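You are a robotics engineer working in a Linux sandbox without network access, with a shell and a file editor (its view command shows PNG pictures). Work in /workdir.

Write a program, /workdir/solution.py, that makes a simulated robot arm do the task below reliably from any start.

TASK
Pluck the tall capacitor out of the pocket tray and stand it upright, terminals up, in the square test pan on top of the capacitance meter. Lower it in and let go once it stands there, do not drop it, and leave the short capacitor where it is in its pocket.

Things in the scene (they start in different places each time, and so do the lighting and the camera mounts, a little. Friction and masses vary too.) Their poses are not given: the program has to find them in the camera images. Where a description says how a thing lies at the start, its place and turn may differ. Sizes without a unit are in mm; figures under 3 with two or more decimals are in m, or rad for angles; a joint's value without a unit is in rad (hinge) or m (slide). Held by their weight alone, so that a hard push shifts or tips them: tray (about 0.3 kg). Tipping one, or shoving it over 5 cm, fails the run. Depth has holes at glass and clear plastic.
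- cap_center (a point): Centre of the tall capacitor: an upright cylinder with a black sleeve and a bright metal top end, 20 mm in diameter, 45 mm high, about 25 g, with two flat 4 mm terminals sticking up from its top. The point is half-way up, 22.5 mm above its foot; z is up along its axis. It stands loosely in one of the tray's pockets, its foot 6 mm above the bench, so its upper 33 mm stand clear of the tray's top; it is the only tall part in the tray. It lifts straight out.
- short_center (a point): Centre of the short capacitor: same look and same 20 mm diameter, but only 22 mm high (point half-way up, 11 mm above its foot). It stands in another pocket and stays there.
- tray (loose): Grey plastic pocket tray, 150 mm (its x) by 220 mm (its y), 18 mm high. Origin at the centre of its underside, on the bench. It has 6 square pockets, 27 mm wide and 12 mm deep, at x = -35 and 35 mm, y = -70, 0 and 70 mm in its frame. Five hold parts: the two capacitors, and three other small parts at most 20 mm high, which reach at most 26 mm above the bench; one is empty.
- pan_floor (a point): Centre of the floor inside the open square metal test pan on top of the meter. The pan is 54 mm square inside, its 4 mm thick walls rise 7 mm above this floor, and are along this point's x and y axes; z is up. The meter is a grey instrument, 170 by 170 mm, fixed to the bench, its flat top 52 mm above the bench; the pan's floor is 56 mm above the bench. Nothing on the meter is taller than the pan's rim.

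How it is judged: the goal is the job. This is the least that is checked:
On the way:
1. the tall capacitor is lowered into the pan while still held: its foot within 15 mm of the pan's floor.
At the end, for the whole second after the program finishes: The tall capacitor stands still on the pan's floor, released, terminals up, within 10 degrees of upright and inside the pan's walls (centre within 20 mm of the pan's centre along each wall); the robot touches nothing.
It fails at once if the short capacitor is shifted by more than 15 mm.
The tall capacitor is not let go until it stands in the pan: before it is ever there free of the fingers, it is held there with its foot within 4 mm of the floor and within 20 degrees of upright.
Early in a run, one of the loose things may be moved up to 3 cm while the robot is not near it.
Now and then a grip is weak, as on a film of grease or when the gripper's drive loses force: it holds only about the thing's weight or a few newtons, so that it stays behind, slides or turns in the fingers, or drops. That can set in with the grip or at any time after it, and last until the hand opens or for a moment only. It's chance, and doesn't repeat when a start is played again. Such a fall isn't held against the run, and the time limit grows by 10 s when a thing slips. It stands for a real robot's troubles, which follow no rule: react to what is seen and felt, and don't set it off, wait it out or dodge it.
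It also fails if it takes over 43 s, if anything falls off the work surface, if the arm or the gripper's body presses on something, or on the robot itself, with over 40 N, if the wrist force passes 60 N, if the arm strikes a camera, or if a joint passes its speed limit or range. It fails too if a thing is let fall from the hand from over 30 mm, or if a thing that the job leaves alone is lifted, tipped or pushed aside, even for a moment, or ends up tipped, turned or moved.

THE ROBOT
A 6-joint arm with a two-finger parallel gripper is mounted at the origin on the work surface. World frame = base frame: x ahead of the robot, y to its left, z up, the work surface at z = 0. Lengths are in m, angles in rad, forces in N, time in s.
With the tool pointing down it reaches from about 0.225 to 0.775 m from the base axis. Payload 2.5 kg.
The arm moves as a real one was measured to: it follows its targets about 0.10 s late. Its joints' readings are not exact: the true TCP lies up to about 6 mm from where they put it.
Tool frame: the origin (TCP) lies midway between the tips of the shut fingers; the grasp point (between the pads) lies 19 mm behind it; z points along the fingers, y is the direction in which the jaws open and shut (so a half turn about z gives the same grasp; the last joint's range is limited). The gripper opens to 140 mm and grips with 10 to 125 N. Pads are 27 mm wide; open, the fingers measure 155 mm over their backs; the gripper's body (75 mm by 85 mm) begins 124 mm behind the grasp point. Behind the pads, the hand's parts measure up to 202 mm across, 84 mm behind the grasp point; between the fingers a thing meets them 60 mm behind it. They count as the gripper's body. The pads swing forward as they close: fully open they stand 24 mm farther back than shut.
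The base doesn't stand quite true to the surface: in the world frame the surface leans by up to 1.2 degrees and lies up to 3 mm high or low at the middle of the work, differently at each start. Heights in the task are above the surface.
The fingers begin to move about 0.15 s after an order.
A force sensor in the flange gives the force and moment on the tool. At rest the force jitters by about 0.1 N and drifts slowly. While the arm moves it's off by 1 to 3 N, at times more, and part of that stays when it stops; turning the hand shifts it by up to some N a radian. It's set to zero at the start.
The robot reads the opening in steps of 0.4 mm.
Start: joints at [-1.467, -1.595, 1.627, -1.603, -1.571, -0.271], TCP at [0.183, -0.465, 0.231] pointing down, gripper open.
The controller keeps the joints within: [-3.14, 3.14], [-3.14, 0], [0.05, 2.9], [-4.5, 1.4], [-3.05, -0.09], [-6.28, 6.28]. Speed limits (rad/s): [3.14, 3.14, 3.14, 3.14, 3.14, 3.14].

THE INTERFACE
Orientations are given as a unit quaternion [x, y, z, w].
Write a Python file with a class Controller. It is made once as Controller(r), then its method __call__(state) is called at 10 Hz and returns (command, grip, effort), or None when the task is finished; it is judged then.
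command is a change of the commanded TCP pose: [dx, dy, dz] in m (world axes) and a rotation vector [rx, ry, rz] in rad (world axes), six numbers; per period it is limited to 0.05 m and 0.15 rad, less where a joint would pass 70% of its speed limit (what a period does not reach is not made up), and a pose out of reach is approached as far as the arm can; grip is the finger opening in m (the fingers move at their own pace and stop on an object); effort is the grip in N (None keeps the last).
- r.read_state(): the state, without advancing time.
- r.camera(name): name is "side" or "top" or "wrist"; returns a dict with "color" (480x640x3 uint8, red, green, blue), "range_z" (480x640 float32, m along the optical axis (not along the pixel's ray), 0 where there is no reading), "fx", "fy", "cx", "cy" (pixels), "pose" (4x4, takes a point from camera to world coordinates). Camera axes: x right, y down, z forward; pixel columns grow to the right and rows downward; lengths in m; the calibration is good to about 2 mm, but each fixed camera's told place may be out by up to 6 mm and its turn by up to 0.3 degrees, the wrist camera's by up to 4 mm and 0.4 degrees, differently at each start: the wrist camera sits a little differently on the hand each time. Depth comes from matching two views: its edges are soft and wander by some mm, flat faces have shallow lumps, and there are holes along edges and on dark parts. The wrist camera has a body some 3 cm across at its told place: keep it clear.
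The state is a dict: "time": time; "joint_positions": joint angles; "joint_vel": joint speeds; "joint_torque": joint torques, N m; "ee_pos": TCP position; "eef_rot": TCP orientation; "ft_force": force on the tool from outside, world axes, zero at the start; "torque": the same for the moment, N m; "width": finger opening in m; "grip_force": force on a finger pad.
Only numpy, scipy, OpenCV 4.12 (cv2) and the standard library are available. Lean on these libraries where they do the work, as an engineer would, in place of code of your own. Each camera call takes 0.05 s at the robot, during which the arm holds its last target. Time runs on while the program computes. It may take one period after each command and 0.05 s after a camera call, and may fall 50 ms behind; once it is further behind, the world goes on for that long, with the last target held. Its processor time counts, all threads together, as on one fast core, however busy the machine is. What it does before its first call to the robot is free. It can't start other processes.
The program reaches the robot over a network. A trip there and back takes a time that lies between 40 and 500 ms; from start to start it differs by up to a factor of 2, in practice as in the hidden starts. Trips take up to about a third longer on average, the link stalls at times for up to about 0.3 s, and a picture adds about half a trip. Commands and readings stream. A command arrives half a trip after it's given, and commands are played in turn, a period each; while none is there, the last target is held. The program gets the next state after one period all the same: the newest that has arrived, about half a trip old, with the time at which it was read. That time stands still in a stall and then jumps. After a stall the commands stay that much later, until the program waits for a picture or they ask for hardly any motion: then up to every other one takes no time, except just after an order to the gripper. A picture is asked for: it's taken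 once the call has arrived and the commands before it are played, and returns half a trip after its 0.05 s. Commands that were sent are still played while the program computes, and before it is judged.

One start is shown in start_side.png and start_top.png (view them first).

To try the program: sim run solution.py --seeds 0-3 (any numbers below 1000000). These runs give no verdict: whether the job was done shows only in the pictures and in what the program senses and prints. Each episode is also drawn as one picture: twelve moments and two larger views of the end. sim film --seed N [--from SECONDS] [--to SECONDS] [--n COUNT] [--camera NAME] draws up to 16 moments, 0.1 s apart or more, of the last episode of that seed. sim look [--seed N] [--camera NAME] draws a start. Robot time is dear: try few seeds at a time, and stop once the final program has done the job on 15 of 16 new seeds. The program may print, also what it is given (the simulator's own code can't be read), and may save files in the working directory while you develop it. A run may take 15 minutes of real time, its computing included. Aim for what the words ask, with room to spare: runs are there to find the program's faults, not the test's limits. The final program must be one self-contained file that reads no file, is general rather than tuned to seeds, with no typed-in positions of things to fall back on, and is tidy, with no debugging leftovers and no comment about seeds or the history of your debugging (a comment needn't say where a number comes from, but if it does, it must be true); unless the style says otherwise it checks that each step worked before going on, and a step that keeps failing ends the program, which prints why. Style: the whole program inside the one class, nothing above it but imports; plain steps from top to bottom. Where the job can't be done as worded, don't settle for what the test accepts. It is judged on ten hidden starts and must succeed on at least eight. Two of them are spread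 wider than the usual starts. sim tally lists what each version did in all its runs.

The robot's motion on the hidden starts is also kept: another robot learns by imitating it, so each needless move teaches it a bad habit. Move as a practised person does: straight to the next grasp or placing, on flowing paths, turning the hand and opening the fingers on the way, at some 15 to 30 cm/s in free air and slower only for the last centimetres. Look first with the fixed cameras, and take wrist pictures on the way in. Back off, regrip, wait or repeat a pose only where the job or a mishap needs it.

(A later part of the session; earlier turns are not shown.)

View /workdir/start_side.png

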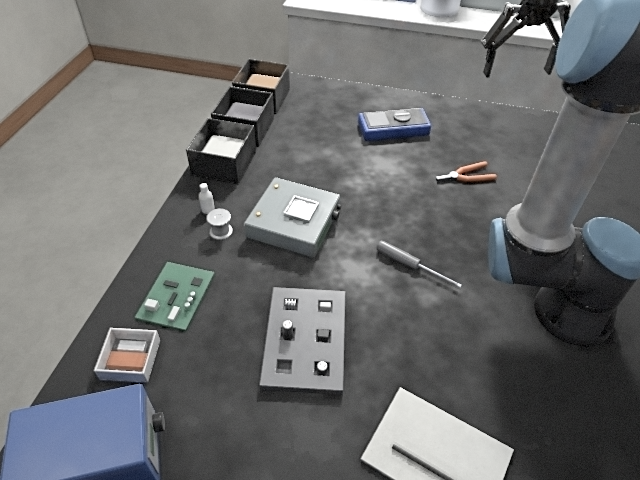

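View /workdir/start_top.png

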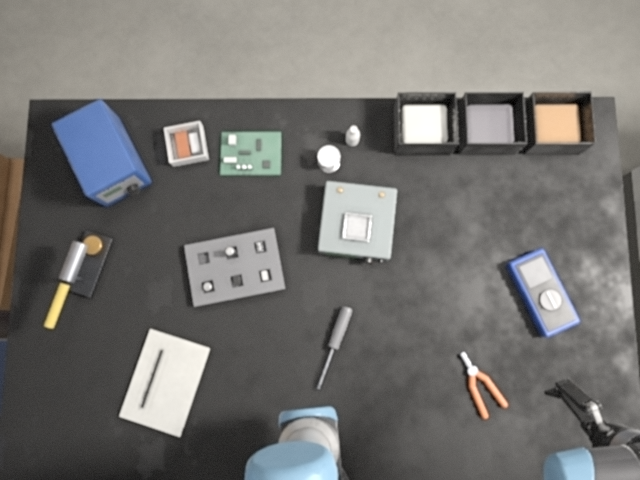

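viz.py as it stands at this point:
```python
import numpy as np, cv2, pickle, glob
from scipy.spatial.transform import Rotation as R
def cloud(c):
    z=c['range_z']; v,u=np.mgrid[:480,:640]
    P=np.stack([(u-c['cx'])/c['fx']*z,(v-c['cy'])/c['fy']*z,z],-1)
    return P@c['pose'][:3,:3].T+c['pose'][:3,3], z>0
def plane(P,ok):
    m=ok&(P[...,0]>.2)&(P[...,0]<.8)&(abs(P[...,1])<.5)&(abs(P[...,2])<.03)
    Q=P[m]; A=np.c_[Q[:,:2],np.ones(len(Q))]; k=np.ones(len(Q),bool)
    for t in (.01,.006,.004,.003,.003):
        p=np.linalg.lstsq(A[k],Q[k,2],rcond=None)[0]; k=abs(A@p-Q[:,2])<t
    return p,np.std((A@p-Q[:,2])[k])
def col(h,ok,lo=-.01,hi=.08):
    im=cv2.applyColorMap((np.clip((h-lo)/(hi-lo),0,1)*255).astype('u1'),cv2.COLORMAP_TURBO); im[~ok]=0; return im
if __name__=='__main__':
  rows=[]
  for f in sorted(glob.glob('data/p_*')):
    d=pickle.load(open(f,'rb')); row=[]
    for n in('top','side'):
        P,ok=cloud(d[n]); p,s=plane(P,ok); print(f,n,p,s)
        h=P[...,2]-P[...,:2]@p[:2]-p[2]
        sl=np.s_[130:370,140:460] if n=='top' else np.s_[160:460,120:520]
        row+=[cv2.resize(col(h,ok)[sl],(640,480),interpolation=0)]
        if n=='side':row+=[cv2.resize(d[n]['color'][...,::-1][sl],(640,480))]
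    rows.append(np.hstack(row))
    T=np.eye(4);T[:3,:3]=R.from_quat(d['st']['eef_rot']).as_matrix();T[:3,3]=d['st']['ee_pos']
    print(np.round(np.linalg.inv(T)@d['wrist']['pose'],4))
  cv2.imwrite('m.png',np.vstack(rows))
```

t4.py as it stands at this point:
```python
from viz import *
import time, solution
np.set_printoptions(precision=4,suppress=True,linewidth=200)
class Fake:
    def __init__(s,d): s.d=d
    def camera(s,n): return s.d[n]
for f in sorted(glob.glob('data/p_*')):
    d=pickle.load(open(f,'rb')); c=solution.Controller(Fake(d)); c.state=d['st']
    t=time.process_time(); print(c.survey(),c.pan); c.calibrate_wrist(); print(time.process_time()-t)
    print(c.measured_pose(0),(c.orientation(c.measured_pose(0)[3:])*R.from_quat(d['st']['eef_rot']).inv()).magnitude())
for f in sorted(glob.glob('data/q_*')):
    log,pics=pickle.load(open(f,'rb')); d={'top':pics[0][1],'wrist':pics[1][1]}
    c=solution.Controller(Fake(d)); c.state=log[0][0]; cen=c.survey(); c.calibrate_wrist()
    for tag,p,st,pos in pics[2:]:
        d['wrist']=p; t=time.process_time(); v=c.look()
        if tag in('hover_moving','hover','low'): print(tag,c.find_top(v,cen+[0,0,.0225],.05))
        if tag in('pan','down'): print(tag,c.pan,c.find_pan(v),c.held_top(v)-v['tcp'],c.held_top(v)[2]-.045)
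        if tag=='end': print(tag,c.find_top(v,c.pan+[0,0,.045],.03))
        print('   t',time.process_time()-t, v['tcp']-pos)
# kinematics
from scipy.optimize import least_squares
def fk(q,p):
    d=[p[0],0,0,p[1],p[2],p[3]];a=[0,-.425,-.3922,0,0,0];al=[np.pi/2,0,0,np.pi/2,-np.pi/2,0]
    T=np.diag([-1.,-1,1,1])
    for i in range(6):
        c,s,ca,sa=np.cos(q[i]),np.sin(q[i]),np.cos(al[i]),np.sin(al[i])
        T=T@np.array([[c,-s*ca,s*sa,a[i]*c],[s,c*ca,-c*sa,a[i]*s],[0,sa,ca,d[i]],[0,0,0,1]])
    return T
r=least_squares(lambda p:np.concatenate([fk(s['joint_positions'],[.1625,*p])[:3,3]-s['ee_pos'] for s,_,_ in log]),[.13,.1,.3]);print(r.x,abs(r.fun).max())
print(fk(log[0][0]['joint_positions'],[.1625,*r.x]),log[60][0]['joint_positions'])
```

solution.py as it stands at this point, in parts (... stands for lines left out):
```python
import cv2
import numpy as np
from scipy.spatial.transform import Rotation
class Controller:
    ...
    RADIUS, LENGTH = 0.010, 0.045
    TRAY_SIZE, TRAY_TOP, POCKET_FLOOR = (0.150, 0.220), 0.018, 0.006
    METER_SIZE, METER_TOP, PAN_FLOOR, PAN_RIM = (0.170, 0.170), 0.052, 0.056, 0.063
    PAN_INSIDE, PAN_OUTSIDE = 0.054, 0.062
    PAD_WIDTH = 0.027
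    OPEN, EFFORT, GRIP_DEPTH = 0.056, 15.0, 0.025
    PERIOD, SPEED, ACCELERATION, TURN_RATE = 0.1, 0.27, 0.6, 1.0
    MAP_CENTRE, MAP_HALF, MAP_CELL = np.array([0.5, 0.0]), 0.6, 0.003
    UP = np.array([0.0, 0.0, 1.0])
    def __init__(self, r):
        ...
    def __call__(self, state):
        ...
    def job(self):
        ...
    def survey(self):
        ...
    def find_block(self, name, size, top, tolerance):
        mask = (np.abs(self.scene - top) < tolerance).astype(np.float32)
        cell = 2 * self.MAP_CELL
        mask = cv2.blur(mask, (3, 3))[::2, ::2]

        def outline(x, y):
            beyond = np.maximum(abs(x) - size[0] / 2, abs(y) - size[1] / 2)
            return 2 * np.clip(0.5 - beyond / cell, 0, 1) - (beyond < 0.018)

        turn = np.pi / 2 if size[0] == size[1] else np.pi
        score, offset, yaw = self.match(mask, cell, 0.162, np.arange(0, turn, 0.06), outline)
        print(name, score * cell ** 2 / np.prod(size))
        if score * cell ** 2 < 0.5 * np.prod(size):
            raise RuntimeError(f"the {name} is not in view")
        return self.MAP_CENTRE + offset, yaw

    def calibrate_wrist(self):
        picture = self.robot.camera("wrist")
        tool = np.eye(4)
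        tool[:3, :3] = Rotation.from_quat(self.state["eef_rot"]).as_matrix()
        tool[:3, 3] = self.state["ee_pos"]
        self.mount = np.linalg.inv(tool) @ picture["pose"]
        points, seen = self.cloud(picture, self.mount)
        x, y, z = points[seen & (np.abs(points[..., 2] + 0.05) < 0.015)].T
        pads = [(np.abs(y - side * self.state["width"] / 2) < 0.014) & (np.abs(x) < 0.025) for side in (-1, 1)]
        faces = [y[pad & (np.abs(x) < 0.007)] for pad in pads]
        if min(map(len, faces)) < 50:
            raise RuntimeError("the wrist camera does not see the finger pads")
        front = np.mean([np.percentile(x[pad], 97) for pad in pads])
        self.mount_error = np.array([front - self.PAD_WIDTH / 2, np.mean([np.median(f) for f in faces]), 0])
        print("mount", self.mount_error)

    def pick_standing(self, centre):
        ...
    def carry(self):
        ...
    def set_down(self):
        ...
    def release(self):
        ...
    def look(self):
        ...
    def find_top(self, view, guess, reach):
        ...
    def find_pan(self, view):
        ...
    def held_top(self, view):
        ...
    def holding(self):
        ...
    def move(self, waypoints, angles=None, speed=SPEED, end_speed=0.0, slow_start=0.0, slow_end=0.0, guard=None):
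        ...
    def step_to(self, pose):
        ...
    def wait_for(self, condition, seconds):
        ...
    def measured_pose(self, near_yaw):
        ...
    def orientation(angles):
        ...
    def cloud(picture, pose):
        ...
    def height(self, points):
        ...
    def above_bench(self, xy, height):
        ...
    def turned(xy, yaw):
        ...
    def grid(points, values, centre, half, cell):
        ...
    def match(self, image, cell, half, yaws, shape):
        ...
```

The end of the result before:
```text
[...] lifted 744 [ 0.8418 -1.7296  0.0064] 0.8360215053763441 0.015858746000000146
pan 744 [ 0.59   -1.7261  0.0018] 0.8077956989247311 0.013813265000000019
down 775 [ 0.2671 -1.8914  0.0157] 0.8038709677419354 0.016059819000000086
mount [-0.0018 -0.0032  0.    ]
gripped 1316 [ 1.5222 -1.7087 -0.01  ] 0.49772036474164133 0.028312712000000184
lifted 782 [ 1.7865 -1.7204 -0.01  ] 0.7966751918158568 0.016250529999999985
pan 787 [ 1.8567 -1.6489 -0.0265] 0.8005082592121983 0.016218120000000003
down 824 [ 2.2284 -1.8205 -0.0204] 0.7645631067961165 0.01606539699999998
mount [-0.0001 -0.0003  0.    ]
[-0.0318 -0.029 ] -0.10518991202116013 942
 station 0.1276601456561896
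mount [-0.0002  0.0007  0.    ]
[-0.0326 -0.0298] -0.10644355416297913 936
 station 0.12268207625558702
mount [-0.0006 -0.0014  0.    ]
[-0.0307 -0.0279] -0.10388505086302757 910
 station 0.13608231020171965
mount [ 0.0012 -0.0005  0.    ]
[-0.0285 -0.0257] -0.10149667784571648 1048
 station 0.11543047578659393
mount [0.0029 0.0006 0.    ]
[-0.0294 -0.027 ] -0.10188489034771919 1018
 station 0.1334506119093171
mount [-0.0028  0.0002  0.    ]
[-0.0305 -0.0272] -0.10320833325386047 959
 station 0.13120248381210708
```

```bash
cd /workdir; cp solution.py v1.py; cat > solution.py <<'E'
import itertools

import cv2
import numpy as np
from scipy.optimize import least_squares
from scipy.spatial.transform import Rotation


class Controller:
    """Stands the tall capacitor from the pocket tray in the meter's test pan.

    A hand pose is (x, y, z, yaw, pitch) of the TCP. The jaws are always level,
    and pitch 0 points the fingers straight down. The capacitor's pose is its
    centre and its axis, which runs from the foot to the terminals. Heights are
    above the bench. Methods that move the arm yield one command per period.
    """

    # The things.
    RADIUS, LENGTH = 0.010, 0.045
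    TRAY_SIZE, TRAY_TOP, POCKET_FLOOR = (0.150, 0.220), 0.018, 0.006
    POCKETS = tuple(itertools.product((-0.035, 0.035), (-0.070, 0.0, 0.070)))
    METER_SIZE, METER_TOP = (0.170, 0.170), 0.052
    PAN_FLOOR, PAN_RIM, RIM_HALF, RIM_WIDTH = 0.056, 0.063, 0.029, 0.004

    # The robot. The ledge is a flat on each finger that faces the wrist camera.
    PAD_HALF, LEDGE_Y, LEDGE_Z = 0.0135, 0.083, -0.1037
    SHOULDER, WRIST_ASIDE, WRIST_LINK, WRIST_TO_TCP = np.array([0, 0, 0.1625]), 0.134, 0.100, 0.343

    # Grip and motion.
    OPEN, EFFORT, GRIP_DEPTH, TOUCH = 0.056, 15.0, 0.025, 3.0
    PERIOD, SPEED, SLOW, ACCELERATION, TURN_RATE = 0.1, 0.27, 0.06, 0.6, 1.0
    ATTEMPTS = 4

    # The height map of the bench.
    MAP_CENTRE, MAP_HALF, CELL = np.array([0.5, 0.0]), 0.6, 0.002
    UP = np.array([0.0, 0.0, 1.0])

    class Mishap(Exception):
        """The capacitor is not in the hand and has to be looked for."""

    def __init__(self, r):
        cv2.setNumThreads(1)
        self.robot = r
        self.steps = self.job()

    def __call__(self, state):
        self.state = state
        try:
            return next(self.steps), self.opening, self.EFFORT
        except StopIteration:
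            print("Done: the capacitor stands in the pan.")
        except RuntimeError as reason:
            print("Stopped:", reason)
        return None

    # ------------------------------------------------------------------ the job

    def job(self):
        self.opening = self.OPEN
        self.calibrate_wrist()
        centre, axis = self.survey(), self.UP
        for attempt in range(self.ATTEMPTS):
            try:
                if attempt:
                    centre, axis = yield from self.search()
                if axis is self.UP:
                    yield from self.pick_standing(centre)
                else:
                    yield from self.pick_fallen(centre, axis)
                yield from self.carry()
                yield from self.set_down()
                yield from self.release()
                return
            except self.Mishap as mishap:
                print(f"At {self.state['time']:.1f} s:", mishap)
        raise RuntimeError(f"no success in {self.ATTEMPTS} attempts")

    def calibrate_wrist(self):
        """Measures the wrist camera's mounting error on the open fingers."""
        axes = Rotation.from_quat(self.state["eef_rot"]).as_matrix()
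        self.pose = self.pose_of(self.state["ee_pos"], axes, 0.0)
        tool = np.r_[np.c_[axes, self.state["ee_pos"]], [[0, 0, 0, 1]]]
        picture = self.robot.camera("wrist")
        self.mount = np.linalg.inv(tool) @ picture["pose"]
        x, y, z = self.cloud(picture, self.mount)[picture["range_z"] > 0].T
        pads = [(abs(y - side * self.state["width"] / 2) < 0.014) & (abs(x) < 0.025) & (abs(z + 0.05) < 0.015)
                for side in (-1, 1)]
        faces = [y[pad & (abs(x) < 0.007)] for pad in pads]
        if min(map(len, faces)) < 50:
            raise RuntimeError("the wrist camera does not see the finger pads")
        error_x = np.mean([np.percentile(x[pad], 97) for pad in pads]) - self.PAD_HALF
        error_y = np.mean([np.median(face) for face in faces])
        ledge = z[(abs(abs(y - error_y) - self.LEDGE_Y) < 0.003) & (abs(x - error_x) < 0.005)
                  & (abs(z - self.LEDGE_Z) < 0.01)]
        error_z = np.median(ledge) - self.LEDGE_Z if len(ledge) > 50 else 0.0
        self.mount_error = np.array([error_x, error_y, error_z])

    def survey(self):
        """Finds the bench, the pan and the capacitor from above; returns the capacitor's centre."""
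        picture = self.robot.camera("top")
        seen = picture["range_z"] > 0
        points = self.cloud(picture, picture["pose"])[seen]

        sample = self.crop(points[::10], np.r_[self.MAP_CENTRE, 0], (0.3, 0.5, 0.03))
        basis = np.c_[sample[:, :2], np.ones(len(sample))]
        flat = np.ones(len(sample), bool)
        for tolerance in (0.010, 0.006, 0.004, 0.003, 0.003):
            self.bench = np.linalg.lstsq(basis[flat], sample[flat, 2], rcond=None)[0]
            flat = abs(basis @ self.bench - sample[:, 2]) < tolerance
        heights = self.height(points)
        coarse = np.nan_to_num(self.grid(points, heights, self.MAP_CENTRE, self.MAP_HALF, 2 * self.CELL))
        self.scene = cv2.resize(coarse, (2 * len(coarse) - 1,) * 2)

        # The pan is the square of sharp edges on the meter's top.
        meter, self.pan_yaw = self.find_block("meter", coarse, self.METER_SIZE, self.METER_TOP + 0.003, 0.012)
        grey = cv2.cvtColor(picture["color"], cv2.COLOR_RGB2GRAY).astype(np.float32)
        edges = cv2.magnitude(cv2.Sobel(grey, -1, 1, 0), cv2.Sobel(grey, -1, 0, 1))[seen]
        x, y = self.turned(points[:, :2] - meter, -self.pan_yaw).T
        on_meter = np.maximum(abs(x), abs(y)) < 0.072
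        edges = np.nan_to_num(self.grid(points[on_meter], edges[on_meter], meter, 0.09, 0.003))
        _, offset, _ = self.match(edges, 0.003, 0.051, [self.pan_yaw], lambda x, y: self.off_rim(x, y) < 0.006)
        self.pan = meter + offset

        # The capacitor is the highest of the parts in the pockets.
        tray, tray_yaw = self.find_block("tray", coarse, self.TRAY_SIZE, self.TRAY_TOP, 0.008)
        points = self.crop(points, self.at_height(tray, 0.03), (0.14, 0.14, 0.05))
        tops = []
        for pocket in tray + self.turned(np.array(self.POCKETS), tray_yaw):
            part = points[np.linalg.norm(points[:, :2] - pocket, axis=1) < 0.024]
            tops.append(part[np.argsort(part[:, 2])[-25:]].mean(axis=0))
        top = max(tops, key=self.height)
        if self.height(top) < 0.031:
            raise RuntimeError("no tall part is seen in the tray")
        self.erase(top, 0.045)
        return self.at_height(top[:2], self.POCKET_FLOOR + self.LENGTH / 2)

    def pick_standing(self, centre):
        """Grips the upright capacitor from above, after a wrist picture on the way in."""
        top = centre + self.UP * self.LENGTH / 2
        grasp = top - self.UP * self.GRIP_DEPTH
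        choices = ((np.r_[grasp, yaw, 0], opening) for opening in (self.OPEN, 0.036) for yaw in self.yaws())
        pose, self.opening = self.first_possible(choices, "grip the capacitor")
        view = yield from self.view_from([top + self.UP * 0.12, top + self.UP * 0.075], pose[3:])
        found = self.find_standing(view, centre, 0.055)
        if found is not None and np.linalg.norm((found - centre)[:2]) > 0.02:
            view = yield from self.view_from([found + self.UP * 0.065], pose[3:])
            found = self.find_standing(view, found, 0.02)
        if found is None:
            self.last_seen = centre[:2]
            raise self.Mishap("the capacitor is not standing where it was")
        top = found + self.UP * self.LENGTH / 2
        yield from self.grip(top + self.UP * 0.03, top - self.UP * self.GRIP_DEPTH, found, self.UP)

    def pick_fallen(self, centre, axis):
        """Grips the fallen capacitor with the hand leaning over its terminals, so as to stand it up later."""
        for _ in range(2):
            choices = ((self.leaning_grasp(centre, axis, lean, bite), opening)
                       for bite in (0.007, 0.004) for opening in (0.042, 0.032) for lean in (0.65, 0.5, 0.35, 0.2))
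            pose, self.opening = self.first_possible(choices, "grip the fallen capacitor")
            back = self.way_out(pose)
            above = pose[:3] + back * 0.07 + self.UP * 0.06
            view = yield from self.view_from([np.r_[self.pose[:2], max(self.pose[2], above[2])], above,
                                              pose[:3] + back * 0.06], pose[3:])
            found = self.fit_fallen(view, centre, axis)
            if found is None:
                self.last_seen = centre[:2]
                raise self.Mishap("the capacitor is not lying where it was")
            shift = found[0] - centre
            centre, axis = found
            if self.faces_terminals(view, centre, axis):
                break
            axis = -axis
        else:
            raise RuntimeError("neither end of the fallen capacitor shows its terminals")
        grasp = pose[:3] + shift
        yield from self.grip(grasp + back * 0.035, grasp, centre, axis)

    def grip(self, entry, grasp, centre, axis):
        """Goes in by way of `entry`, closes the fingers, and checks that they are on the capacitor."""
        self.last_seen = centre[:2]
        rest = self.state["ft_force"]
        arrived = yield from self.move([entry, grasp], speed=0.18, slow_end=0.015,
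                                       guard=lambda: np.linalg.norm(self.state["ft_force"] - rest) < 10)
        if not arrived:
            raise self.Mishap("the fingers met something on the way in")
        self.opening = 0.0
        yield from self.wait_for(lambda: self.state["grip_force"] > 3 or self.state["width"] < 0.021)
        yield np.zeros(6)
        if not 0.014 < self.state["width"] < 0.026:
            raise self.Mishap("the fingers did not close on the capacitor")
        axes = self.orientation(self.pose).as_matrix()
        self.held_centre, self.held_axis = (centre - grasp) @ axes, axis @ axes

    def carry(self):
        """Lifts the capacitor straight out and carries it over all in its way to just above the pan."""
        angles = self.placing_angles()
        goal = self.placing_point(self.at_height(self.pan, self.PAN_FLOOR + 0.032), angles)
        way = np.linspace(self.pose[:2], goal[:2], 40)[:, None] + self.lattice((-0.04, 0.04), (-0.04, 0.04), step=0.008)
        clear = self.at_height(self.pan, self.scene_at(way).max() + 0.055)[2]
        level = max(goal[2] + 0.012, clear, self.pose[2] + 0.04) + 0.06 * abs(angles[1] - self.pose[4])
        path = [np.r_[self.pose[:2], level], np.r_[goal[:2], level], goal]
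        self.view = yield from self.view_from(path, angles, slow_start=0.012, guard=self.still_held)

    def set_down(self):
        """Lowers the capacitor until the pan's floor is felt, or is seen to be, under its foot."""
        view, angles = self.view, self.pose[3:]
        floor = self.find_pan(view)
        for attempt in range(4):
            self.still_held()
            self.measure_held(view)
            if abs(self.placing_pitch() - angles[1]) > 0.09:
                angles = self.placing_angles()
                view = yield from self.view_from([self.placing_point(floor + self.UP * 0.032, angles)], angles,
                                                 guard=self.still_held)
                floor = self.find_pan(view)
                continue
            goal = self.placing_point(floor, angles)
            if attempt and view["tcp"][2] - goal[2] < 0.001:
                return
            rest = self.state["ft_force"][2]

            def pressing():
                return self.still_held() and self.state["ft_force"][2] - rest > self.TOUCH

            path = [goal + self.UP * min(0.018, view["tcp"][2] - goal[2]), goal - self.UP * 0.0005]
            arrived = yield from self.move(path, speed=0.12, slow_end=0.008, guard=lambda: not pressing())
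            for _ in range(4 * arrived):
                yield from self.wait_for(lambda: pressing() or self.state["ee_pos"][2] - self.pose[2] < 0.0002)
                if pressing():
                    break
                yield self.step_to(self.pose - [0, 0, 0.0007, 0, 0])
            if pressing():
                touch = self.state["ee_pos"][2]
                if abs(touch - goal[2]) < 0.002:
                    return
                yield self.step_to(self.pose + [0, 0, touch - self.pose[2], 0, 0])
            view = self.look()
        raise RuntimeError("the capacitor does not come to stand on the pan's floor")

    def release(self):
        """Lets go, backs out, and checks that the capacitor stands in the pan."""
        self.opening = 0.042
        if not (yield from self.wait_for(lambda: self.state["width"] > 0.028)):
            raise RuntimeError("the fingers do not open")
        self.last_seen = self.pan
        view = yield from self.view_from([self.pose[:3] + self.way_out(self.pose) * 0.07], self.pose[3:], speed=0.2)
        wanted = self.at_height(self.pan, self.PAN_FLOOR + self.LENGTH / 2)
        found = self.find_standing(view, wanted, 0.026)
        if found is None or abs(found[2] - wanted[2]) > 0.006:
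            raise self.Mishap("the capacitor is not standing in the pan")

    def search(self):
        """Looks down on the place where the capacitor was lost, then around it; returns its pose."""
        self.opening = 0.1 if self.pose[2] > self.at_height(self.pose[:2], 0.095)[2] else self.OPEN
        for offset in ((0, 0), (-0.12, 0), (0.12, 0)):
            spot = self.at_height(self.last_seen + self.turned(np.array(offset), self.pose[3]), 0.16)
            rise = self.pose[:3] + self.UP * max(spot[2] - self.pose[2], 0.001)
            view = yield from self.view_from([rise, spot], [self.pose[3], 0.0])
            found = self.find_standing(view, spot, 0.2)
            if found is not None:
                return found, self.UP
            found = self.find_fallen(view, spot, 0.2)
            if found is not None:
                return found
            self.opening = 0.1
        raise RuntimeError("the lost capacitor is nowhere to be seen with room for the fingers")

    # ---------------------------------------------------------------- perception

    def find_block(self, name, heights, size, top, tolerance):
        """Centre and yaw of the flat-topped block of the given size and height."""
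        cell = 4 * self.CELL
        mask = cv2.blur((abs(heights - top) < tolerance).astype(np.float32), (3, 3))[::2, ::2]

        def outline(x, y):
            beyond = np.maximum(abs(x) - size[0] / 2, abs(y) - size[1] / 2)
            return 2 * np.clip(0.5 - beyond / cell, 0, 1) - np.clip(2.5 - beyond / cell, 0, 1)

        area, offset, yaw = self.match(mask, cell, 0.16, np.arange(0, np.pi, 0.05), outline)
        if area < 0.5 * np.prod(size):
            raise RuntimeError(f"the {name} is not in view")
        return self.MAP_CENTRE + offset, yaw

    def look(self):
        """Takes a wrist picture, and brings the bench's level into line with it."""
        picture = self.robot.camera("wrist")
        tool = picture["pose"] @ np.linalg.inv(self.mount)
        camera = picture["pose"].copy()
        camera[:3, 3] -= tool[:3, :3] @ self.mount_error
        depth = picture["range_z"]
        spread = cv2.morphologyEx(cv2.medianBlur(depth, 3), cv2.MORPH_GRADIENT, np.ones((3, 3)))
        points = self.cloud(picture, camera)[(depth > 0) & (spread < 0.009)]
        heights = self.height(self.crop(points[::8], self.at_height(tool[:2, 3], 0), (0.22, 0.22, 0.025)))
        heights = heights[heights < 0.012]
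        if len(heights) > 500:
            self.bench[2] += np.median(heights[heights < np.percentile(heights, 20) + 0.006])
        return {"picture": picture, "camera": camera, "points": points, "tcp": tool[:3, 3], "axes": tool[:3, :3]}

    def map_view(self, view, near, reach):
        """Enters the view around `near` into the height map; returns that patch and its centre."""
        middle, n = self.cell_of(near), round(reach / self.CELL)
        middle = np.clip(middle, n, len(self.scene) - 1 - n)
        centre = self.MAP_CENTRE - self.MAP_HALF + middle * self.CELL
        points = self.crop(view["points"], self.at_height(centre, 0.06), (reach, reach, 0.08))
        points = points[(points - view["tcp"]) @ view["axes"][:, 2] > 0.005]
        fresh = self.grid(points, self.height(points), centre, reach, self.CELL, highest=True)
        patch = self.scene[middle[0] - n:middle[0] + n + 1, middle[1] - n:middle[1] + n + 1]
        np.copyto(patch, fresh, where=~np.isnan(fresh))
        return cv2.medianBlur(patch.copy(), 3), centre

    def find_standing(self, view, near, reach):
        """Centre of the upright capacitor within `reach`: a disc that stands well above all round it."""
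        heights, centre = self.map_view(view, near, reach + 0.02)
        radii = np.hypot(*np.mgrid[-9:10, -9:10]) * self.CELL
        top = cv2.erode(heights, np.uint8(radii < 0.005))
        ring = np.uint8(abs(radii - 0.017) < 0.001)
        rise = top - cv2.dilate(heights, ring)
        rise[top - cv2.filter2D(heights, -1, ring / ring.sum()) > self.LENGTH + 0.01] = 0
        spots = centre + (np.argwhere(rise > 0.021) - len(rise) // 2) * self.CELL
        if not len(spots) or np.linalg.norm(spots - near[:2], axis=1).min() > reach:
            return None
        spot = spots[np.linalg.norm(spots - near[:2], axis=1).argmin()]
        disc = self.crop(view["points"], self.at_height(spot, self.scene_at(spot)), (0.018, 0.018, 0.008))
        if len(disc) < 60:
            return None
        level = np.median(disc[:, 2])
        found = np.r_[np.percentile(disc[disc[:, 2] > level - 0.005, :2], [5, 95], axis=0).mean(axis=0),
                      level - self.LENGTH / 2]
        self.erase(found, 0.018)
        return found

    def find_fallen(self, view, near, reach):
        """Pose of the lying or leaning capacitor: a ridge of its size, to which a cylinder fits."""
        heights, centre = self.map_view(view, near, reach)
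        middle = len(heights) // 2
        body = cv2.erode(heights, np.ones((3, 3)))
        ridges = []
        for yaw in np.arange(0, np.pi, np.pi / 16):
            turn = cv2.getRotationMatrix2D((middle, middle), -np.degrees(yaw), 1)
            top, ground = (cv2.warpAffine(h, turn, h.shape, borderValue=1.0) for h in (body, heights))
            rise = top - np.maximum(np.roll(ground, 7, axis=1), np.roll(ground, -7, axis=1))
            ridge = np.clip((rise - 0.007) / 0.005, 0, 1) * (rise < 0.04)
            beyond = cv2.blur(ridge, (1, 5))
            score = cv2.blur(ridge, (3, 21)) - np.maximum(np.roll(beyond, 16, axis=0), np.roll(beyond, -16, axis=0))
            for _ in range(2):
                _, best, _, (j, i) = cv2.minMaxLoc(score)
                spot = centre + self.turned((np.array([i, j]) - middle) * self.CELL, yaw)
                ridges.append((best, yaw, self.at_height(spot, top[i, j] - self.RADIUS)))
                cv2.circle(score, (j, i), 15, 0, -1)
        for score, yaw, spot in sorted(ridges, key=lambda ridge: -ridge[0])[:8]:
            found = score > 0.45 and self.fit_fallen(view, spot, np.array([np.cos(yaw), np.sin(yaw), 0]))
            if found:
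                centre, axis = found
                self.erase(centre + np.outer(np.linspace(-0.015, 0.015, 5), axis), 0.014)
                if abs(axis[2]) > 0.5:
                    return centre, axis * np.sign(axis[2])
                return centre, max(axis, -axis, key=lambda end: self.metal_band(view, centre, end))
        return None

    def fit_fallen(self, view, centre, axis):
        """Fits the capacitor's shape to the points near a rough pose; None if it does not fit."""
        points = self.crop(view["points"], centre, (0.04, 0.04, 0.035))
        points = points[points[:, 2] > centre[2] + 0.001]
        for reach in (0.008, 0.004):
            near = points[self.off_surface(points, centre, axis) < reach]
            if len(near) < 100:
                return None
            near = near[::len(near) // 300 + 1]
            yaw, rise = np.arctan2(axis[1], axis[0]), np.arcsin(axis[2])
            fit = least_squares(lambda p: self.off_surface(near, centre + p[:3], self.direction(*p[3:])),
                                [0, 0, 0, yaw, rise], loss="cauchy", f_scale=0.0015,
                                x_scale=[0.001] * 3 + [0.05] * 2, ftol=1e-3, max_nfev=20)
            centre, axis = centre + fit.x[:3], self.direction(*fit.x[3:])
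        on_surface = near[abs(fit.fun) < 0.002]
        if len(on_surface) < 0.7 * len(near) or np.ptp(on_surface @ axis) < 0.5 * self.LENGTH:
            return None
        along = np.percentile((on_surface - centre) @ axis, [2, 98])
        if np.ptp(along) > 0.75 * self.LENGTH:
            centre = centre + axis * along.mean()
        return centre, axis

    def metal_band(self, view, centre, end):
        """How strongly a thin bright band crosses the given end of the lying capacitor."""
        side = np.cross(self.UP, end)
        strip = np.arange(0.010, 0.035, 0.0005)[:, None, None] * end + np.linspace(-0.005, 0.005, 7)[:, None] * side
        profile = self.brightness(view, centre + self.UP * 0.007 + strip).mean(axis=1, keepdims=True)
        return cv2.morphologyEx(profile, cv2.MORPH_TOPHAT, np.ones((17, 1)))[8:-8].max()

    def faces_terminals(self, view, centre, axis):
        """Whether the end that is turned to the camera is the bright metal one."""
        side = np.cross(self.UP, axis) / np.hypot(*axis[:2])
        above = np.cross(axis, side)
        patch = self.lattice((-0.005, 0.005), (-0.005, 0.005), step=0.001)
        face = self.brightness(view, (centre + axis * self.LENGTH / 2 + patch @ [side, above])[None])
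        sleeve = self.brightness(view, (centre + above * 0.009 + patch @ [side, 2 * axis])[None])
        print("face", np.percentile(face, [10, 50, 90]), np.percentile(sleeve, [10, 50, 90]))
        return True

    def find_pan(self, view):
        """Centre of the pan's floor, from its rim and the meter's top around it."""
        points = self.crop(view["points"], self.at_height(self.pan, self.PAN_FLOOR), (0.075, 0.075, 0.018))
        heights = self.height(points)
        around = heights[np.linalg.norm(points[:, :2] - self.pan, axis=1) > 0.045]
        if len(around) < 500:
            raise RuntimeError("the meter's top is not under the hand")
        heights += self.METER_TOP - np.median(around)
        rim = abs(self.grid(points, heights, self.pan, 0.075, 0.0015) - self.PAN_RIM) < 0.004
        area, offset, _ = self.match(rim, 0.0015, 0.045, self.pan_yaw + np.linspace(-0.15, 0.15, 7),
                                     lambda x, y: np.clip(1.5 - 2 * self.off_rim(x, y) / self.RIM_WIDTH, 0, 1))
        print("rim", area / (8 * self.RIM_HALF * self.RIM_WIDTH))
        if area < 0.2 * 8 * self.RIM_HALF * self.RIM_WIDTH:
            raise RuntimeError("the pan's rim is not seen under the hand")
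        self.pan = self.pan + offset
        return self.at_height(self.pan, np.median(around) - self.METER_TOP + self.PAN_FLOOR)

    def measure_held(self, view):
        """Measures how the capacitor sits in the fingers, in case it has slid or turned."""
        points = (self.crop(view["points"], view["tcp"], (0.06,) * 3) - view["tcp"]) @ view["axes"]
        points = self.crop(points, (0, 0, 0), (0.04, 0.006, 0.05))
        points = points[self.height(points @ view["axes"].T + view["tcp"]) > self.PAN_RIM + 0.008]
        if len(points) < 80:
            return
        points = points[::len(points) // 300 + 1]
        upright = self.UP @ view["axes"]
        centre = upright * (np.percentile(points @ upright, 85) - self.LENGTH / 2)
        rise = np.arctan2(upright[2], upright[0])
        fit = least_squares(lambda p: self.off_surface(points, centre + [p[0], 0, p[1]], self.direction(0, p[2])),
                            [0, 0, rise], loss="cauchy", f_scale=0.0007, x_scale=[0.001, 0.001, 0.05],
                            ftol=1e-3, max_nfev=25)
        print("held", self.held_centre, self.held_axis, centre + [fit.x[0], 0, fit.x[1]], fit.x[2] - rise, np.mean(abs(fit.fun) < 0.0015))
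        if np.mean(abs(fit.fun) < 0.0015) > 0.6:
            self.held_centre, self.held_axis = centre + [fit.x[0], 0, fit.x[1]], self.direction(0, fit.x[2])

    def still_held(self):
        """True while the fingers are on the capacitor; raises Mishap once they have shut on nothing."""
        if self.state["width"] < 0.005:
            raise self.Mishap("the capacitor slipped out of the fingers")
        if self.state["width"] > 0.016:
            self.last_seen = self.state["ee_pos"][:2]
        return True

    # ------------------------------------------------------------ choosing poses

    def leaning_grasp(self, centre, axis, lean, bite):
        """Hand pose on a fallen capacitor, with the pads' lowest corners at most `bite` below its axis."""
        yaw = self.nearest_turn(np.arctan2(axis[1], axis[0]), self.pose[3])
        pitch = min(lean, np.arccos(axis[2]))
        tcp = centre + axis * (self.LENGTH / 2 - self.GRIP_DEPTH)
        tcp[2] += self.PAD_HALF * np.sin(pitch) - bite * (1 - max(axis[2], 0))
        return np.r_[tcp, yaw, pitch]

    def placing_pitch(self):
        return -np.arctan2(self.held_axis[0], -self.held_axis[2])

    def placing_point(self, foot, angles):
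        """The TCP position that puts the upright capacitor's foot on the given point."""
        return foot + self.UP * self.LENGTH / 2 - self.orientation(angles).apply(self.held_centre)

    def placing_angles(self):
        """The yaw and pitch that hold the capacitor upright in the pan, with the least turn of the hand."""
        floor, pitch = self.at_height(self.pan, self.PAN_FLOOR + 0.008), self.placing_pitch()
        poses = (np.r_[self.placing_point(floor, (yaw, pitch)), yaw, pitch] for yaw in self.yaws())
        pose, _ = self.first_possible(((pose, 0.03) for pose in poses), "stand the capacitor in the pan")
        return pose[3:]

    def yaws(self):
        """All yaws of the hand, the least turn first."""
        return self.pose[3] + np.array(sorted(np.arange(-20, 21) * np.pi / 20, key=abs))

    def first_possible(self, choices, purpose):
        for pose, opening in choices:
            if self.arm_reaches(pose) and self.hand_clears(pose, opening):
                return pose, opening
        raise RuntimeError(f"there is no room to {purpose}")

    def arm_reaches(self, pose):
        """Whether the pose keeps the arm off its limits, its wrist's singularity, the bench and the camera."""
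        axes = self.orientation(pose).as_matrix()
        wrist = pose[:3] - axes[:, 2] * self.WRIST_TO_TCP
        heading = np.arctan2(wrist[1], wrist[0]) - np.arcsin(min(1, self.WRIST_ASIDE / np.hypot(*wrist[:2])))
        hinge = self.direction(heading + np.pi / 2, 0)
        link = np.cross(axes[:, 2], hinge)
        if np.linalg.norm(link) < 0.4:
            return False
        forearm_end = wrist - link / np.linalg.norm(link) * self.WRIST_LINK - hinge * self.WRIST_ASIDE
        camera = pose[:3] + axes @ self.mount[:3, 3]
        return (forearm_end[2] > 0.17 and 0.22 < np.linalg.norm(forearm_end - self.SHOULDER) < 0.785
                and np.linalg.norm(np.cross(camera - forearm_end, hinge)) > 0.1)

    def hand_clears(self, pose, opening):
        """Whether pads, finger links, body, camera and wrist all stay above the height map."""
        half = opening / 2
        pad = self.lattice((-self.PAD_HALF, self.PAD_HALF), (half, half + 0.009), (-0.06, 0), step=0.003)
        hand = np.vstack([
            pad, pad * [1, -1, 1],
            self.lattice((-0.028, 0.028), (-half - 0.038, half + 0.038), (-0.135, -0.06), step=0.012),
            self.lattice((-0.05, 0.05), (-0.075, 0.075), (-0.25, -0.135), step=0.015),
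            self.lattice((0.05, 0.1), (-0.03, 0.03), (-0.25, -0.195), step=0.015),
            self.lattice((-0.06, 0.06), (-0.06, 0.06), (-0.4, -0.25), step=0.02)])
        hand = self.orientation(pose).apply(hand) + pose[:3]
        return (self.height(hand) > self.scene_at(hand)).all()

    def way_out(self, pose):
        """The direction in which the hand leaves a grasp: back along the fingers and upward."""
        way = self.UP - self.orientation(pose).apply(self.UP)
        return way / np.linalg.norm(way)

    # -------------------------------------------------------------------- motion

    def view_from(self, waypoints, angles, **options):
        """Moves through the waypoints and takes a wrist picture at the last, checking that the hand got there."""
        for _ in range(3):
            yield from self.move(waypoints, angles, end_speed=0.04, **options)
            view = self.look()
            reached = self.pose_of(view["tcp"], view["axes"], self.pose[3])
            if (abs(reached - self.pose) < [0.015, 0.015, 0.015, 0.05, 0.05]).all():
                return view
            yield from self.wait_for(lambda: False, 0.5)
            axes = Rotation.from_quat(self.state["eef_rot"]).as_matrix()
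            self.pose, waypoints = self.pose_of(self.state["ee_pos"], axes, self.pose[3]), waypoints[-1:]
        raise RuntimeError("the arm does not reach its target")

    def move(self, waypoints, angles=None, speed=SPEED, end_speed=0.0, slow_start=0.0, slow_end=0.0, guard=None):
        """Follows the waypoints on a rounded path, turning the hand on the way; False if the guard stops it."""
        s, path = self.rounded([self.pose[:3], *waypoints])
        start = self.pose[3:]
        turn = np.zeros(2) if angles is None else angles - start
        progress = np.clip((s / s[-1] - 0.08) / 0.87, 0, 1)
        progress = progress ** 2 * (3 - 2 * progress)
        bend = np.linalg.norm(np.gradient(np.gradient(path, s, axis=0), s, axis=0), axis=1)
        limit = np.minimum(np.sqrt(self.ACCELERATION / (bend + 1e-6)),
                           self.TURN_RATE / (np.gradient(progress, s) * np.linalg.norm(turn) + 1e-6))
        limit = np.minimum(limit, np.where((s < slow_start) | (s > s[-1] - slow_end), self.SLOW, speed))
        limit[0], limit[-1] = 0.0, end_speed
        v = np.sqrt(np.min(limit ** 2 + 2 * self.ACCELERATION * abs(s[:, None] - s), axis=1))
        times = np.r_[0, np.cumsum(2 * np.diff(s) / (v[1:] + v[:-1]))]
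        poses = np.c_[path, start + np.outer(progress, turn)]
        for time in np.linspace(0, times[-1], int(np.ceil(times[-1] / self.PERIOD)) + 1)[1:]:
            if guard and not guard():
                return False
            yield self.step_to(np.array([np.interp(time, times, column) for column in poses.T]))
        return True

    @staticmethod
    def rounded(corners):
        """Arc lengths and evenly spaced points of the path through `corners`, with the inner ones rounded off."""
        corners = np.array(corners, float)
        legs = np.linalg.norm(np.diff(corners, axis=0), axis=1) + 1e-9
        room = np.minimum(legs * np.r_[0.65, np.full(len(legs), 0.5)][:len(legs)], 0.08)
        t = np.linspace(0, 1, 200)[:, None]
        path = [corners[0]]
        for k in range(1, len(legs)):
            enter = corners[k] + (corners[k - 1] - corners[k]) * room[k - 1] / legs[k - 1]
            leave = corners[k] + (corners[k + 1] - corners[k]) * room[k] / legs[k]
            path.extend((1 - t) ** 2 * enter + 2 * t * (1 - t) * corners[k] + t ** 2 * leave)
        path = np.array([*path, corners[-1]])
        along = np.r_[0, np.cumsum(np.linalg.norm(np.diff(path, axis=0), axis=1) + 1e-9)]
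        s = np.linspace(0, along[-1], 300)
        return s, np.column_stack([np.interp(s, along, column) for column in path.T])

    def step_to(self, pose):
        """The command that takes the commanded pose to `pose` in one period."""
        turn = self.orientation(pose) * self.orientation(self.pose).inv()
        command = np.r_[pose[:3] - self.pose[:3], turn.as_rotvec()]
        self.pose = pose
        return command

    def wait_for(self, condition, seconds=2.0):
        for _ in range(round(seconds / self.PERIOD)):
            if condition():
                return True
            yield np.zeros(6)
        return condition()

    # ------------------------------------------------------------------ geometry

    @staticmethod
    def orientation(pose):
        """Rotation of the tool, from the yaw and pitch with which `pose` ends."""
        return Rotation.from_euler("ZYX", [pose[-2], pose[-1], np.pi])

    def pose_of(self, tcp, axes, near_yaw):
        return np.r_[tcp, self.nearest_turn(np.arctan2(axes[0, 1], -axes[1, 1]), near_yaw), -np.arcsin(axes[2, 0])]

    @staticmethod
    def nearest_turn(angle, near):
        return near + (angle - near + np.pi) % (2 * np.pi) - np.pi

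    @staticmethod
    def direction(yaw, rise):
        return np.array([np.cos(yaw) * np.cos(rise), np.sin(yaw) * np.cos(rise), np.sin(rise)])

    @staticmethod
    def turned(xy, yaw):
        return xy @ np.array([[np.cos(yaw), np.sin(yaw)], [-np.sin(yaw), np.cos(yaw)]])

    def height(self, points):
        return points[..., 2] - points[..., :2] @ self.bench[:2] - self.bench[2]

    def at_height(self, xy, height):
        return np.r_[xy, xy @ self.bench[:2] + self.bench[2] + height]

    def off_rim(self, x, y):
        """Distance from the middle line of the pan's walls, in the pan's frame."""
        return abs(np.maximum(abs(x), abs(y)) - self.RIM_HALF)

    def off_surface(self, points, centre, axis):
        """Signed distance of points from the capacitor's surface."""
        along = (points - centre) @ axis
        across = np.linalg.norm(points - centre - np.outer(along, axis), axis=1)
        outside = np.array([across - self.RADIUS, abs(along) - self.LENGTH / 2])
        return np.linalg.norm(np.maximum(outside, 0), axis=0) + np.minimum(outside.max(axis=0), 0)

    @staticmethod
    def lattice(*ranges, step):
        """Points that fill a box with the given (low, high) ranges."""
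        ticks = [np.linspace(low, high, round((high - low) / step) + 1) for low, high in ranges]
        return np.stack(np.meshgrid(*ticks), axis=-1).reshape(-1, len(ranges))

    # ----------------------------------------------------------- pictures and maps

    @staticmethod
    def cloud(picture, pose):
        """One point per pixel, in the frame in which the camera has the given pose."""
        z = picture["range_z"]
        u = np.float32((np.arange(z.shape[1]) - picture["cx"]) / picture["fx"])
        v = np.float32((np.arange(z.shape[0]) - picture["cy"]) / picture["fy"])
        return cv2.transform(cv2.merge([u * z, v[:, None] * z, z]), pose[:3])

    @staticmethod
    def brightness(view, points):
        """Grey values that the view shows at a two-dimensional array of world points."""
        picture = view["picture"]
        x, y, z = np.moveaxis((points - view["camera"][:3, 3]) @ view["camera"][:3, :3], -1, 0)
        u, v = np.float32(x / z * picture["fx"] + picture["cx"]), np.float32(y / z * picture["fy"] + picture["cy"])
        return np.float32(cv2.remap(cv2.cvtColor(picture["color"], cv2.COLOR_RGB2GRAY), u, v, cv2.INTER_LINEAR))

    @staticmethod
    def crop(points, centre, halves):
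        for k in range(3):
            points = points[abs(points[:, k] - centre[k]) < halves[k]]
        return points

    @staticmethod
    def grid(points, values, centre, half, cell, highest=False):
        """Mean (or highest) value in each cell of a square map, rows along x; NaN where there is none."""
        n = 2 * round(half / cell) + 1
        i, j = (np.rint((points[:, :2] - centre) / cell).astype(int) + n // 2).T
        inside = (i >= 0) & (i < n) & (j >= 0) & (j < n)
        index, values = (i * n + j)[inside], values[inside]
        if highest:
            cells = np.full(n * n, np.nan)
            np.fmax.at(cells, index, values)
        else:
            count = np.bincount(index, minlength=n * n)
            cells = np.bincount(index, values, n * n) / np.where(count, count, np.nan)
        return np.float32(cells.reshape(n, n))

    def match(self, image, cell, half, yaws, shape):
        """Matched area, offset from the map's centre and yaw of the best place for the template shape(x, y)."""
        ticks = np.arange(-round(half / cell), round(half / cell) + 1) * cell
        xy = np.stack(np.meshgrid(ticks, ticks, indexing="ij"), axis=-1)
        matches = []
        for yaw in yaws:
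            template = shape(*np.moveaxis(self.turned(xy, -yaw), -1, 0))
            scores = cv2.matchTemplate(np.float32(image), np.float32(template), cv2.TM_CCORR)
            _, score, _, (j, i) = cv2.minMaxLoc(scores)
            matches.append((score * cell ** 2, (np.array([i, j]) - len(scores) // 2) * cell, yaw))
        return max(matches, key=lambda found: found[0])

    def cell_of(self, points):
        cells = np.rint((points[..., :2] - self.MAP_CENTRE + self.MAP_HALF) / self.CELL).astype(int)
        return np.clip(cells, 0, len(self.scene) - 1)

    def scene_at(self, points):
        cells = self.cell_of(points)
        return self.scene[cells[..., 0], cells[..., 1]]

    def erase(self, points, radius):
        """Takes the capacitor out of the height map, so that it is no obstacle to its own grasp."""
        for i, j in self.cell_of(np.atleast_2d(points)).tolist():
            cv2.circle(self.scene, (j, i), round(radius / self.CELL), 0.0, -1)
E
cat > t8.py <<'E'
from viz import *
import solution, time
np.set_printoptions(precision=4,suppress=True,linewidth=200)
C=solution.Controller
class Fake:
    def __init__(s,d): s.d=d
    def camera(s,n): return s.d[n]
def start(top,wr,st):
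    d={'top':top,'wrist':wr}; c=C(Fake(d)); c.state=st; t=time.process_time(); c.calibrate_wrist(); cen=c.survey(); print('survey',cen,c.pan,c.mount_error,time.process_time()-t); return c,d,cen
if __name__=='__main__':
  for f in sorted(glob.glob('data/q_*')):
    log,pics=pickle.load(open(f,'rb')); c,d,cen=start(pics[0][1],pics[1][1],log[0][0])
    c.held_centre=c.held_axis=None
    for tag,p,st,pos in pics[2:]:
        d['wrist']=p; t=time.process_time(); b=c.bench[2]; v=c.look(); t1=time.process_time()
        if tag in('hover_moving','low'): x=c.find_standing(v,cen,.055); print(tag,x,c.height(x))
        if tag in('pan','down'): x=c.find_pan(v); print(tag,x,c.height(x)); c.measure_held(v); print(c.placing_point(x,c.pose[3:])-v['tcp'])
        if tag=='end': x=c.find_standing(v,c.at_height(c.pan,.08),.026);print(tag,x,c.height(x))
        print('   t %.3f %.3f bench %.4f'%(t1-t,time.process_time()-t1,c.bench[2]-b))
  ims=[]
  for f in sorted(glob.glob('data/d_*')):
    log,pics=pickle.load(open(f,'rb')); c,d,cen=start(pics[0][1],pics[1][1],log[0][0])
    d['wrist']=pics[2][1]; x=c.find_standing(c.look(),cen,.055); print(x,c.height(x))
    d['wrist']=pics[-1][1]; v=c.look(); t=time.process_time()
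    print('standing',c.find_standing(v,v['tcp'],.2)); r=c.find_fallen(v,v['tcp'],.2); print(r,time.process_time()-t)
    im=d['wrist']['color'][...,::-1].copy(); p=d['wrist']
    if r:
        ce,a=r; print(' h',c.height(ce),'band',c.metal_band(v,ce,a),c.metal_band(v,ce,-a))
        def px(X): q=(X-v['camera'][:3,3])@v['camera'][:3,:3]; return np.array([q[0]/q[2]*p['fx']+p['cx'],q[1]/q[2]*p['fy']+p['cy']])
        u,w=px(ce).astype(int); im=cv2.resize(im[w-32:w+32,u-32:u+32],None,fx=5,fy=5)
        cv2.arrowedLine(im,tuple(((px(ce-a*.0225)-[u-32,w-32]+.5)*5).astype(int).tolist()),tuple(((px(ce+a*.0225)-[u-32,w-32]+.5)*5).astype(int).tolist()),(0,0,255),1); ims.append(im)
        try:
            pose,op=c.first_possible(((c.leaning_grasp(ce,a,l,b),o) for b in(.007,.004) for o in(.042,.032) for l in(.65,.5,.35,.2)),'x'); print(' grasp',pose,op,c.height(pose[:3]))
            ax=c.orientation(pose).as_matrix(); c.pose=pose; c.held_centre,c.held_axis=(ce-pose[:3])@ax,a@ax; t=time.process_time();print(' place',c.placing_angles(),time.process_time()-t)
        except RuntimeError as e: print(e)
  cv2.imwrite('m.png',np.hstack(ims))
E
python3 t8.py
```

View /workdir/m.png

```text
survey [0.4437 0.1699 0.0372] [ 0.501 -0.281] [-0.0023  0.0006 -0.0008] 0.29070552500000013
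hover_moving [0.4406 0.1689 0.0296] 0.028682313139910414
   t 0.047 0.031 bench -0.0078
   t 0.032 0.000 bench -0.0000
low [0.4402 0.1685 0.0293] 0.02847809354998835
   t 0.033 0.029 bench -0.0001
   t 0.030 0.000 bench 0.0002
   t 0.031 0.000 bench -0.0000
   t 0.030 0.000 bench -0.0002
rim 0.5122551589176572
pan [ 0.495  -0.2735  0.0518] 0.05629448785696716
held None None [ 0.0005  0.     -0.0009] 0.007174472780078434 0.9110169491525424
[-0.0059  0.0063 -0.0437]
   t 0.031 0.036 bench 0.0009
rim 0.4969231712407079
down [ 0.495  -0.2735  0.0516] 0.05631739882879083
held [ 0.0005  0.     -0.0009] [ 0.0071  0.     -1.    ] [ 0.0002 -0.     -0.0011] 0.014582829275607612 0.925764192139738
[-0.0069  0.0087  0.0001]
   t 0.007 0.016 bench -0.0002
end [ 0.5037 -0.285   0.074 ] 0.07866730613113626
   t 0.007 0.005 bench 0.0002
survey [ 0.6158 -0.1854  0.0217] [0.602 0.16 ] [-0.0018 -0.0032 -0.0001] 0.2488845580000001
hover_moving [ 0.6192 -0.1919  0.0229] 0.028800524015723465
   t 0.048 0.031 bench 0.0010
   t 0.033 0.000 bench -0.0000
low [ 0.62   -0.193   0.0231] 0.02878754136392233
   t 0.046 0.031 bench 0.0002
   t 0.032 0.000 bench 0.0001
   t 0.033 0.000 bench -0.0000
   t 0.032 0.000 bench -0.0003
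rim 0.5728876220768895
pan [0.6005 0.1555 0.0504] 0.055497281613310925
held None None [ 0.0019  0.     -0.0015] -0.03698363316156761 0.8861788617886179
[-0.0063  0.0009 -0.0384]
   t 0.029 0.017 bench -0.0010
rim 0.5950907263262518
down [0.6005 0.1555 0.0504] 0.05546508264506662
held [ 0.0019  0.     -0.0015] [-0.037  -0.     -0.9993] [ 0.0025 -0.     -0.0016] -0.04559827550125761 0.9087136929460581
[-0.007  -0.0012  0.0001]
   t 0.008 0.019 bench 0.0000
end [0.6082 0.1563 0.0725] 0.0778818400388105
   t 0.010 0.006 bench -0.0001
survey [ 0.3848 -0.1947  0.025 ] [0.433 0.261] [-0.0001 -0.0003 -0.0015] 0.23012526499999986
[ 0.3821 -0.1851  0.0176] 0.0293440109694037
standing None
(array([0.4261, 0.0672, 0.0086]), array([0.9443, 0.3288, 0.0086])) 0.17406432999999977
 h 0.017385221776208416 band 22.28572 0.5714264
 grasp [0.4238 0.0664 0.0098 0.3351 0.65  ] 0.042 0.018635983606632538
 place [-0.1361 -0.9122] 0.0010050910000001245
survey [0.5349 0.3058 0.0315] [ 0.496 -0.245] [-0.0002  0.0007 -0.0028] 0.24495943900000006
[0.5376 0.3076 0.028 ] 0.02856340928635518
standing None
(array([0.5655, 0.3184, 0.0268]), array([ 0.9383,  0.3456, -0.0156])) 0.17595495400000027
 h 0.027652469100313798 band 137.85715 23.0
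 grasp [0.5632 0.3176 0.0263 0.3529 0.5   ] 0.042 0.027129313420207093
 place [ 1.6095 -1.0864] 0.001778682000000309
survey [ 0.5844 -0.2315  0.0268] [0.503 0.237] [-0.0006 -0.0014 -0.0002] 0.2600854509999997
[ 0.5818 -0.2288  0.0215] 0.02961482969817307
standing None
(array([ 0.4187, -0.0224,  0.013 ]), array([ 0.9891,  0.1468, -0.0098])) 0.17368382100000002
 h 0.019517884948385904 band 10.0 8.285706
 grasp [ 0.4162 -0.0228  0.0142  0.1473  0.65  ] 0.042 0.020744902331867446
 place [-0.0098 -0.9306] 0.0006892409999998961
survey [0.5452 0.2203 0.0257] [ 0.509 -0.237] [ 0.0012 -0.0005  0.0022] 0.23675080100000034
[0.5458 0.2193 0.027 ] 0.027914339363342824
standing None
(array([0.5068, 0.0841, 0.0106]), array([-0.6781, -0.7348, -0.0171])) 0.15904816299999958
 h 0.010045347826663335 band 124.28571 3.5714264
 grasp [ 0.5085  0.0859  0.0118 -2.3161  0.65  ] 0.042 0.01128869824811735
 place [-2.9444 -0.9379] 0.001388121999999825
survey [ 0.6152 -0.2253  0.0281] [0.538 0.323] [0.0029 0.0006 0.0018] 0.2343958009999998
[ 0.6216 -0.2251  0.0187] 0.0285624653781082
standing [ 0.7745 -0.0782  0.0496]
(array([ 0.6326, -0.2562,  0.017 ]), array([ 0.2487, -0.9679, -0.0364])) 0.16104120500000008
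 h 0.02719947430666932 band 119.14285 7.0
 grasp [ 0.632  -0.2538  0.0182 -1.3193  0.65  ] 0.042 0.02841506950715372
 place [-0.6909 -0.9572] 0.0012545710000004817
survey [0.4722 0.0691 0.0295] [ 0.607 -0.197] [-0.0028  0.0002  0.0005] 0.2824622650000004
[0.4619 0.0615 0.0248] 0.029033363926092605
standing None
(array([ 0.6283, -0.1716,  0.0659]), array([ 0.9616, -0.2744, -0.0012])) 0.17585331399999937
 h 0.07213421068890721 band 42.57144 9.571426
 grasp [ 0.6259 -0.1709  0.0654 -0.278   0.5   ] 0.042 0.07160887759038162
 place [ 0.0362 -1.072 ] 0.0008648010000005257
```

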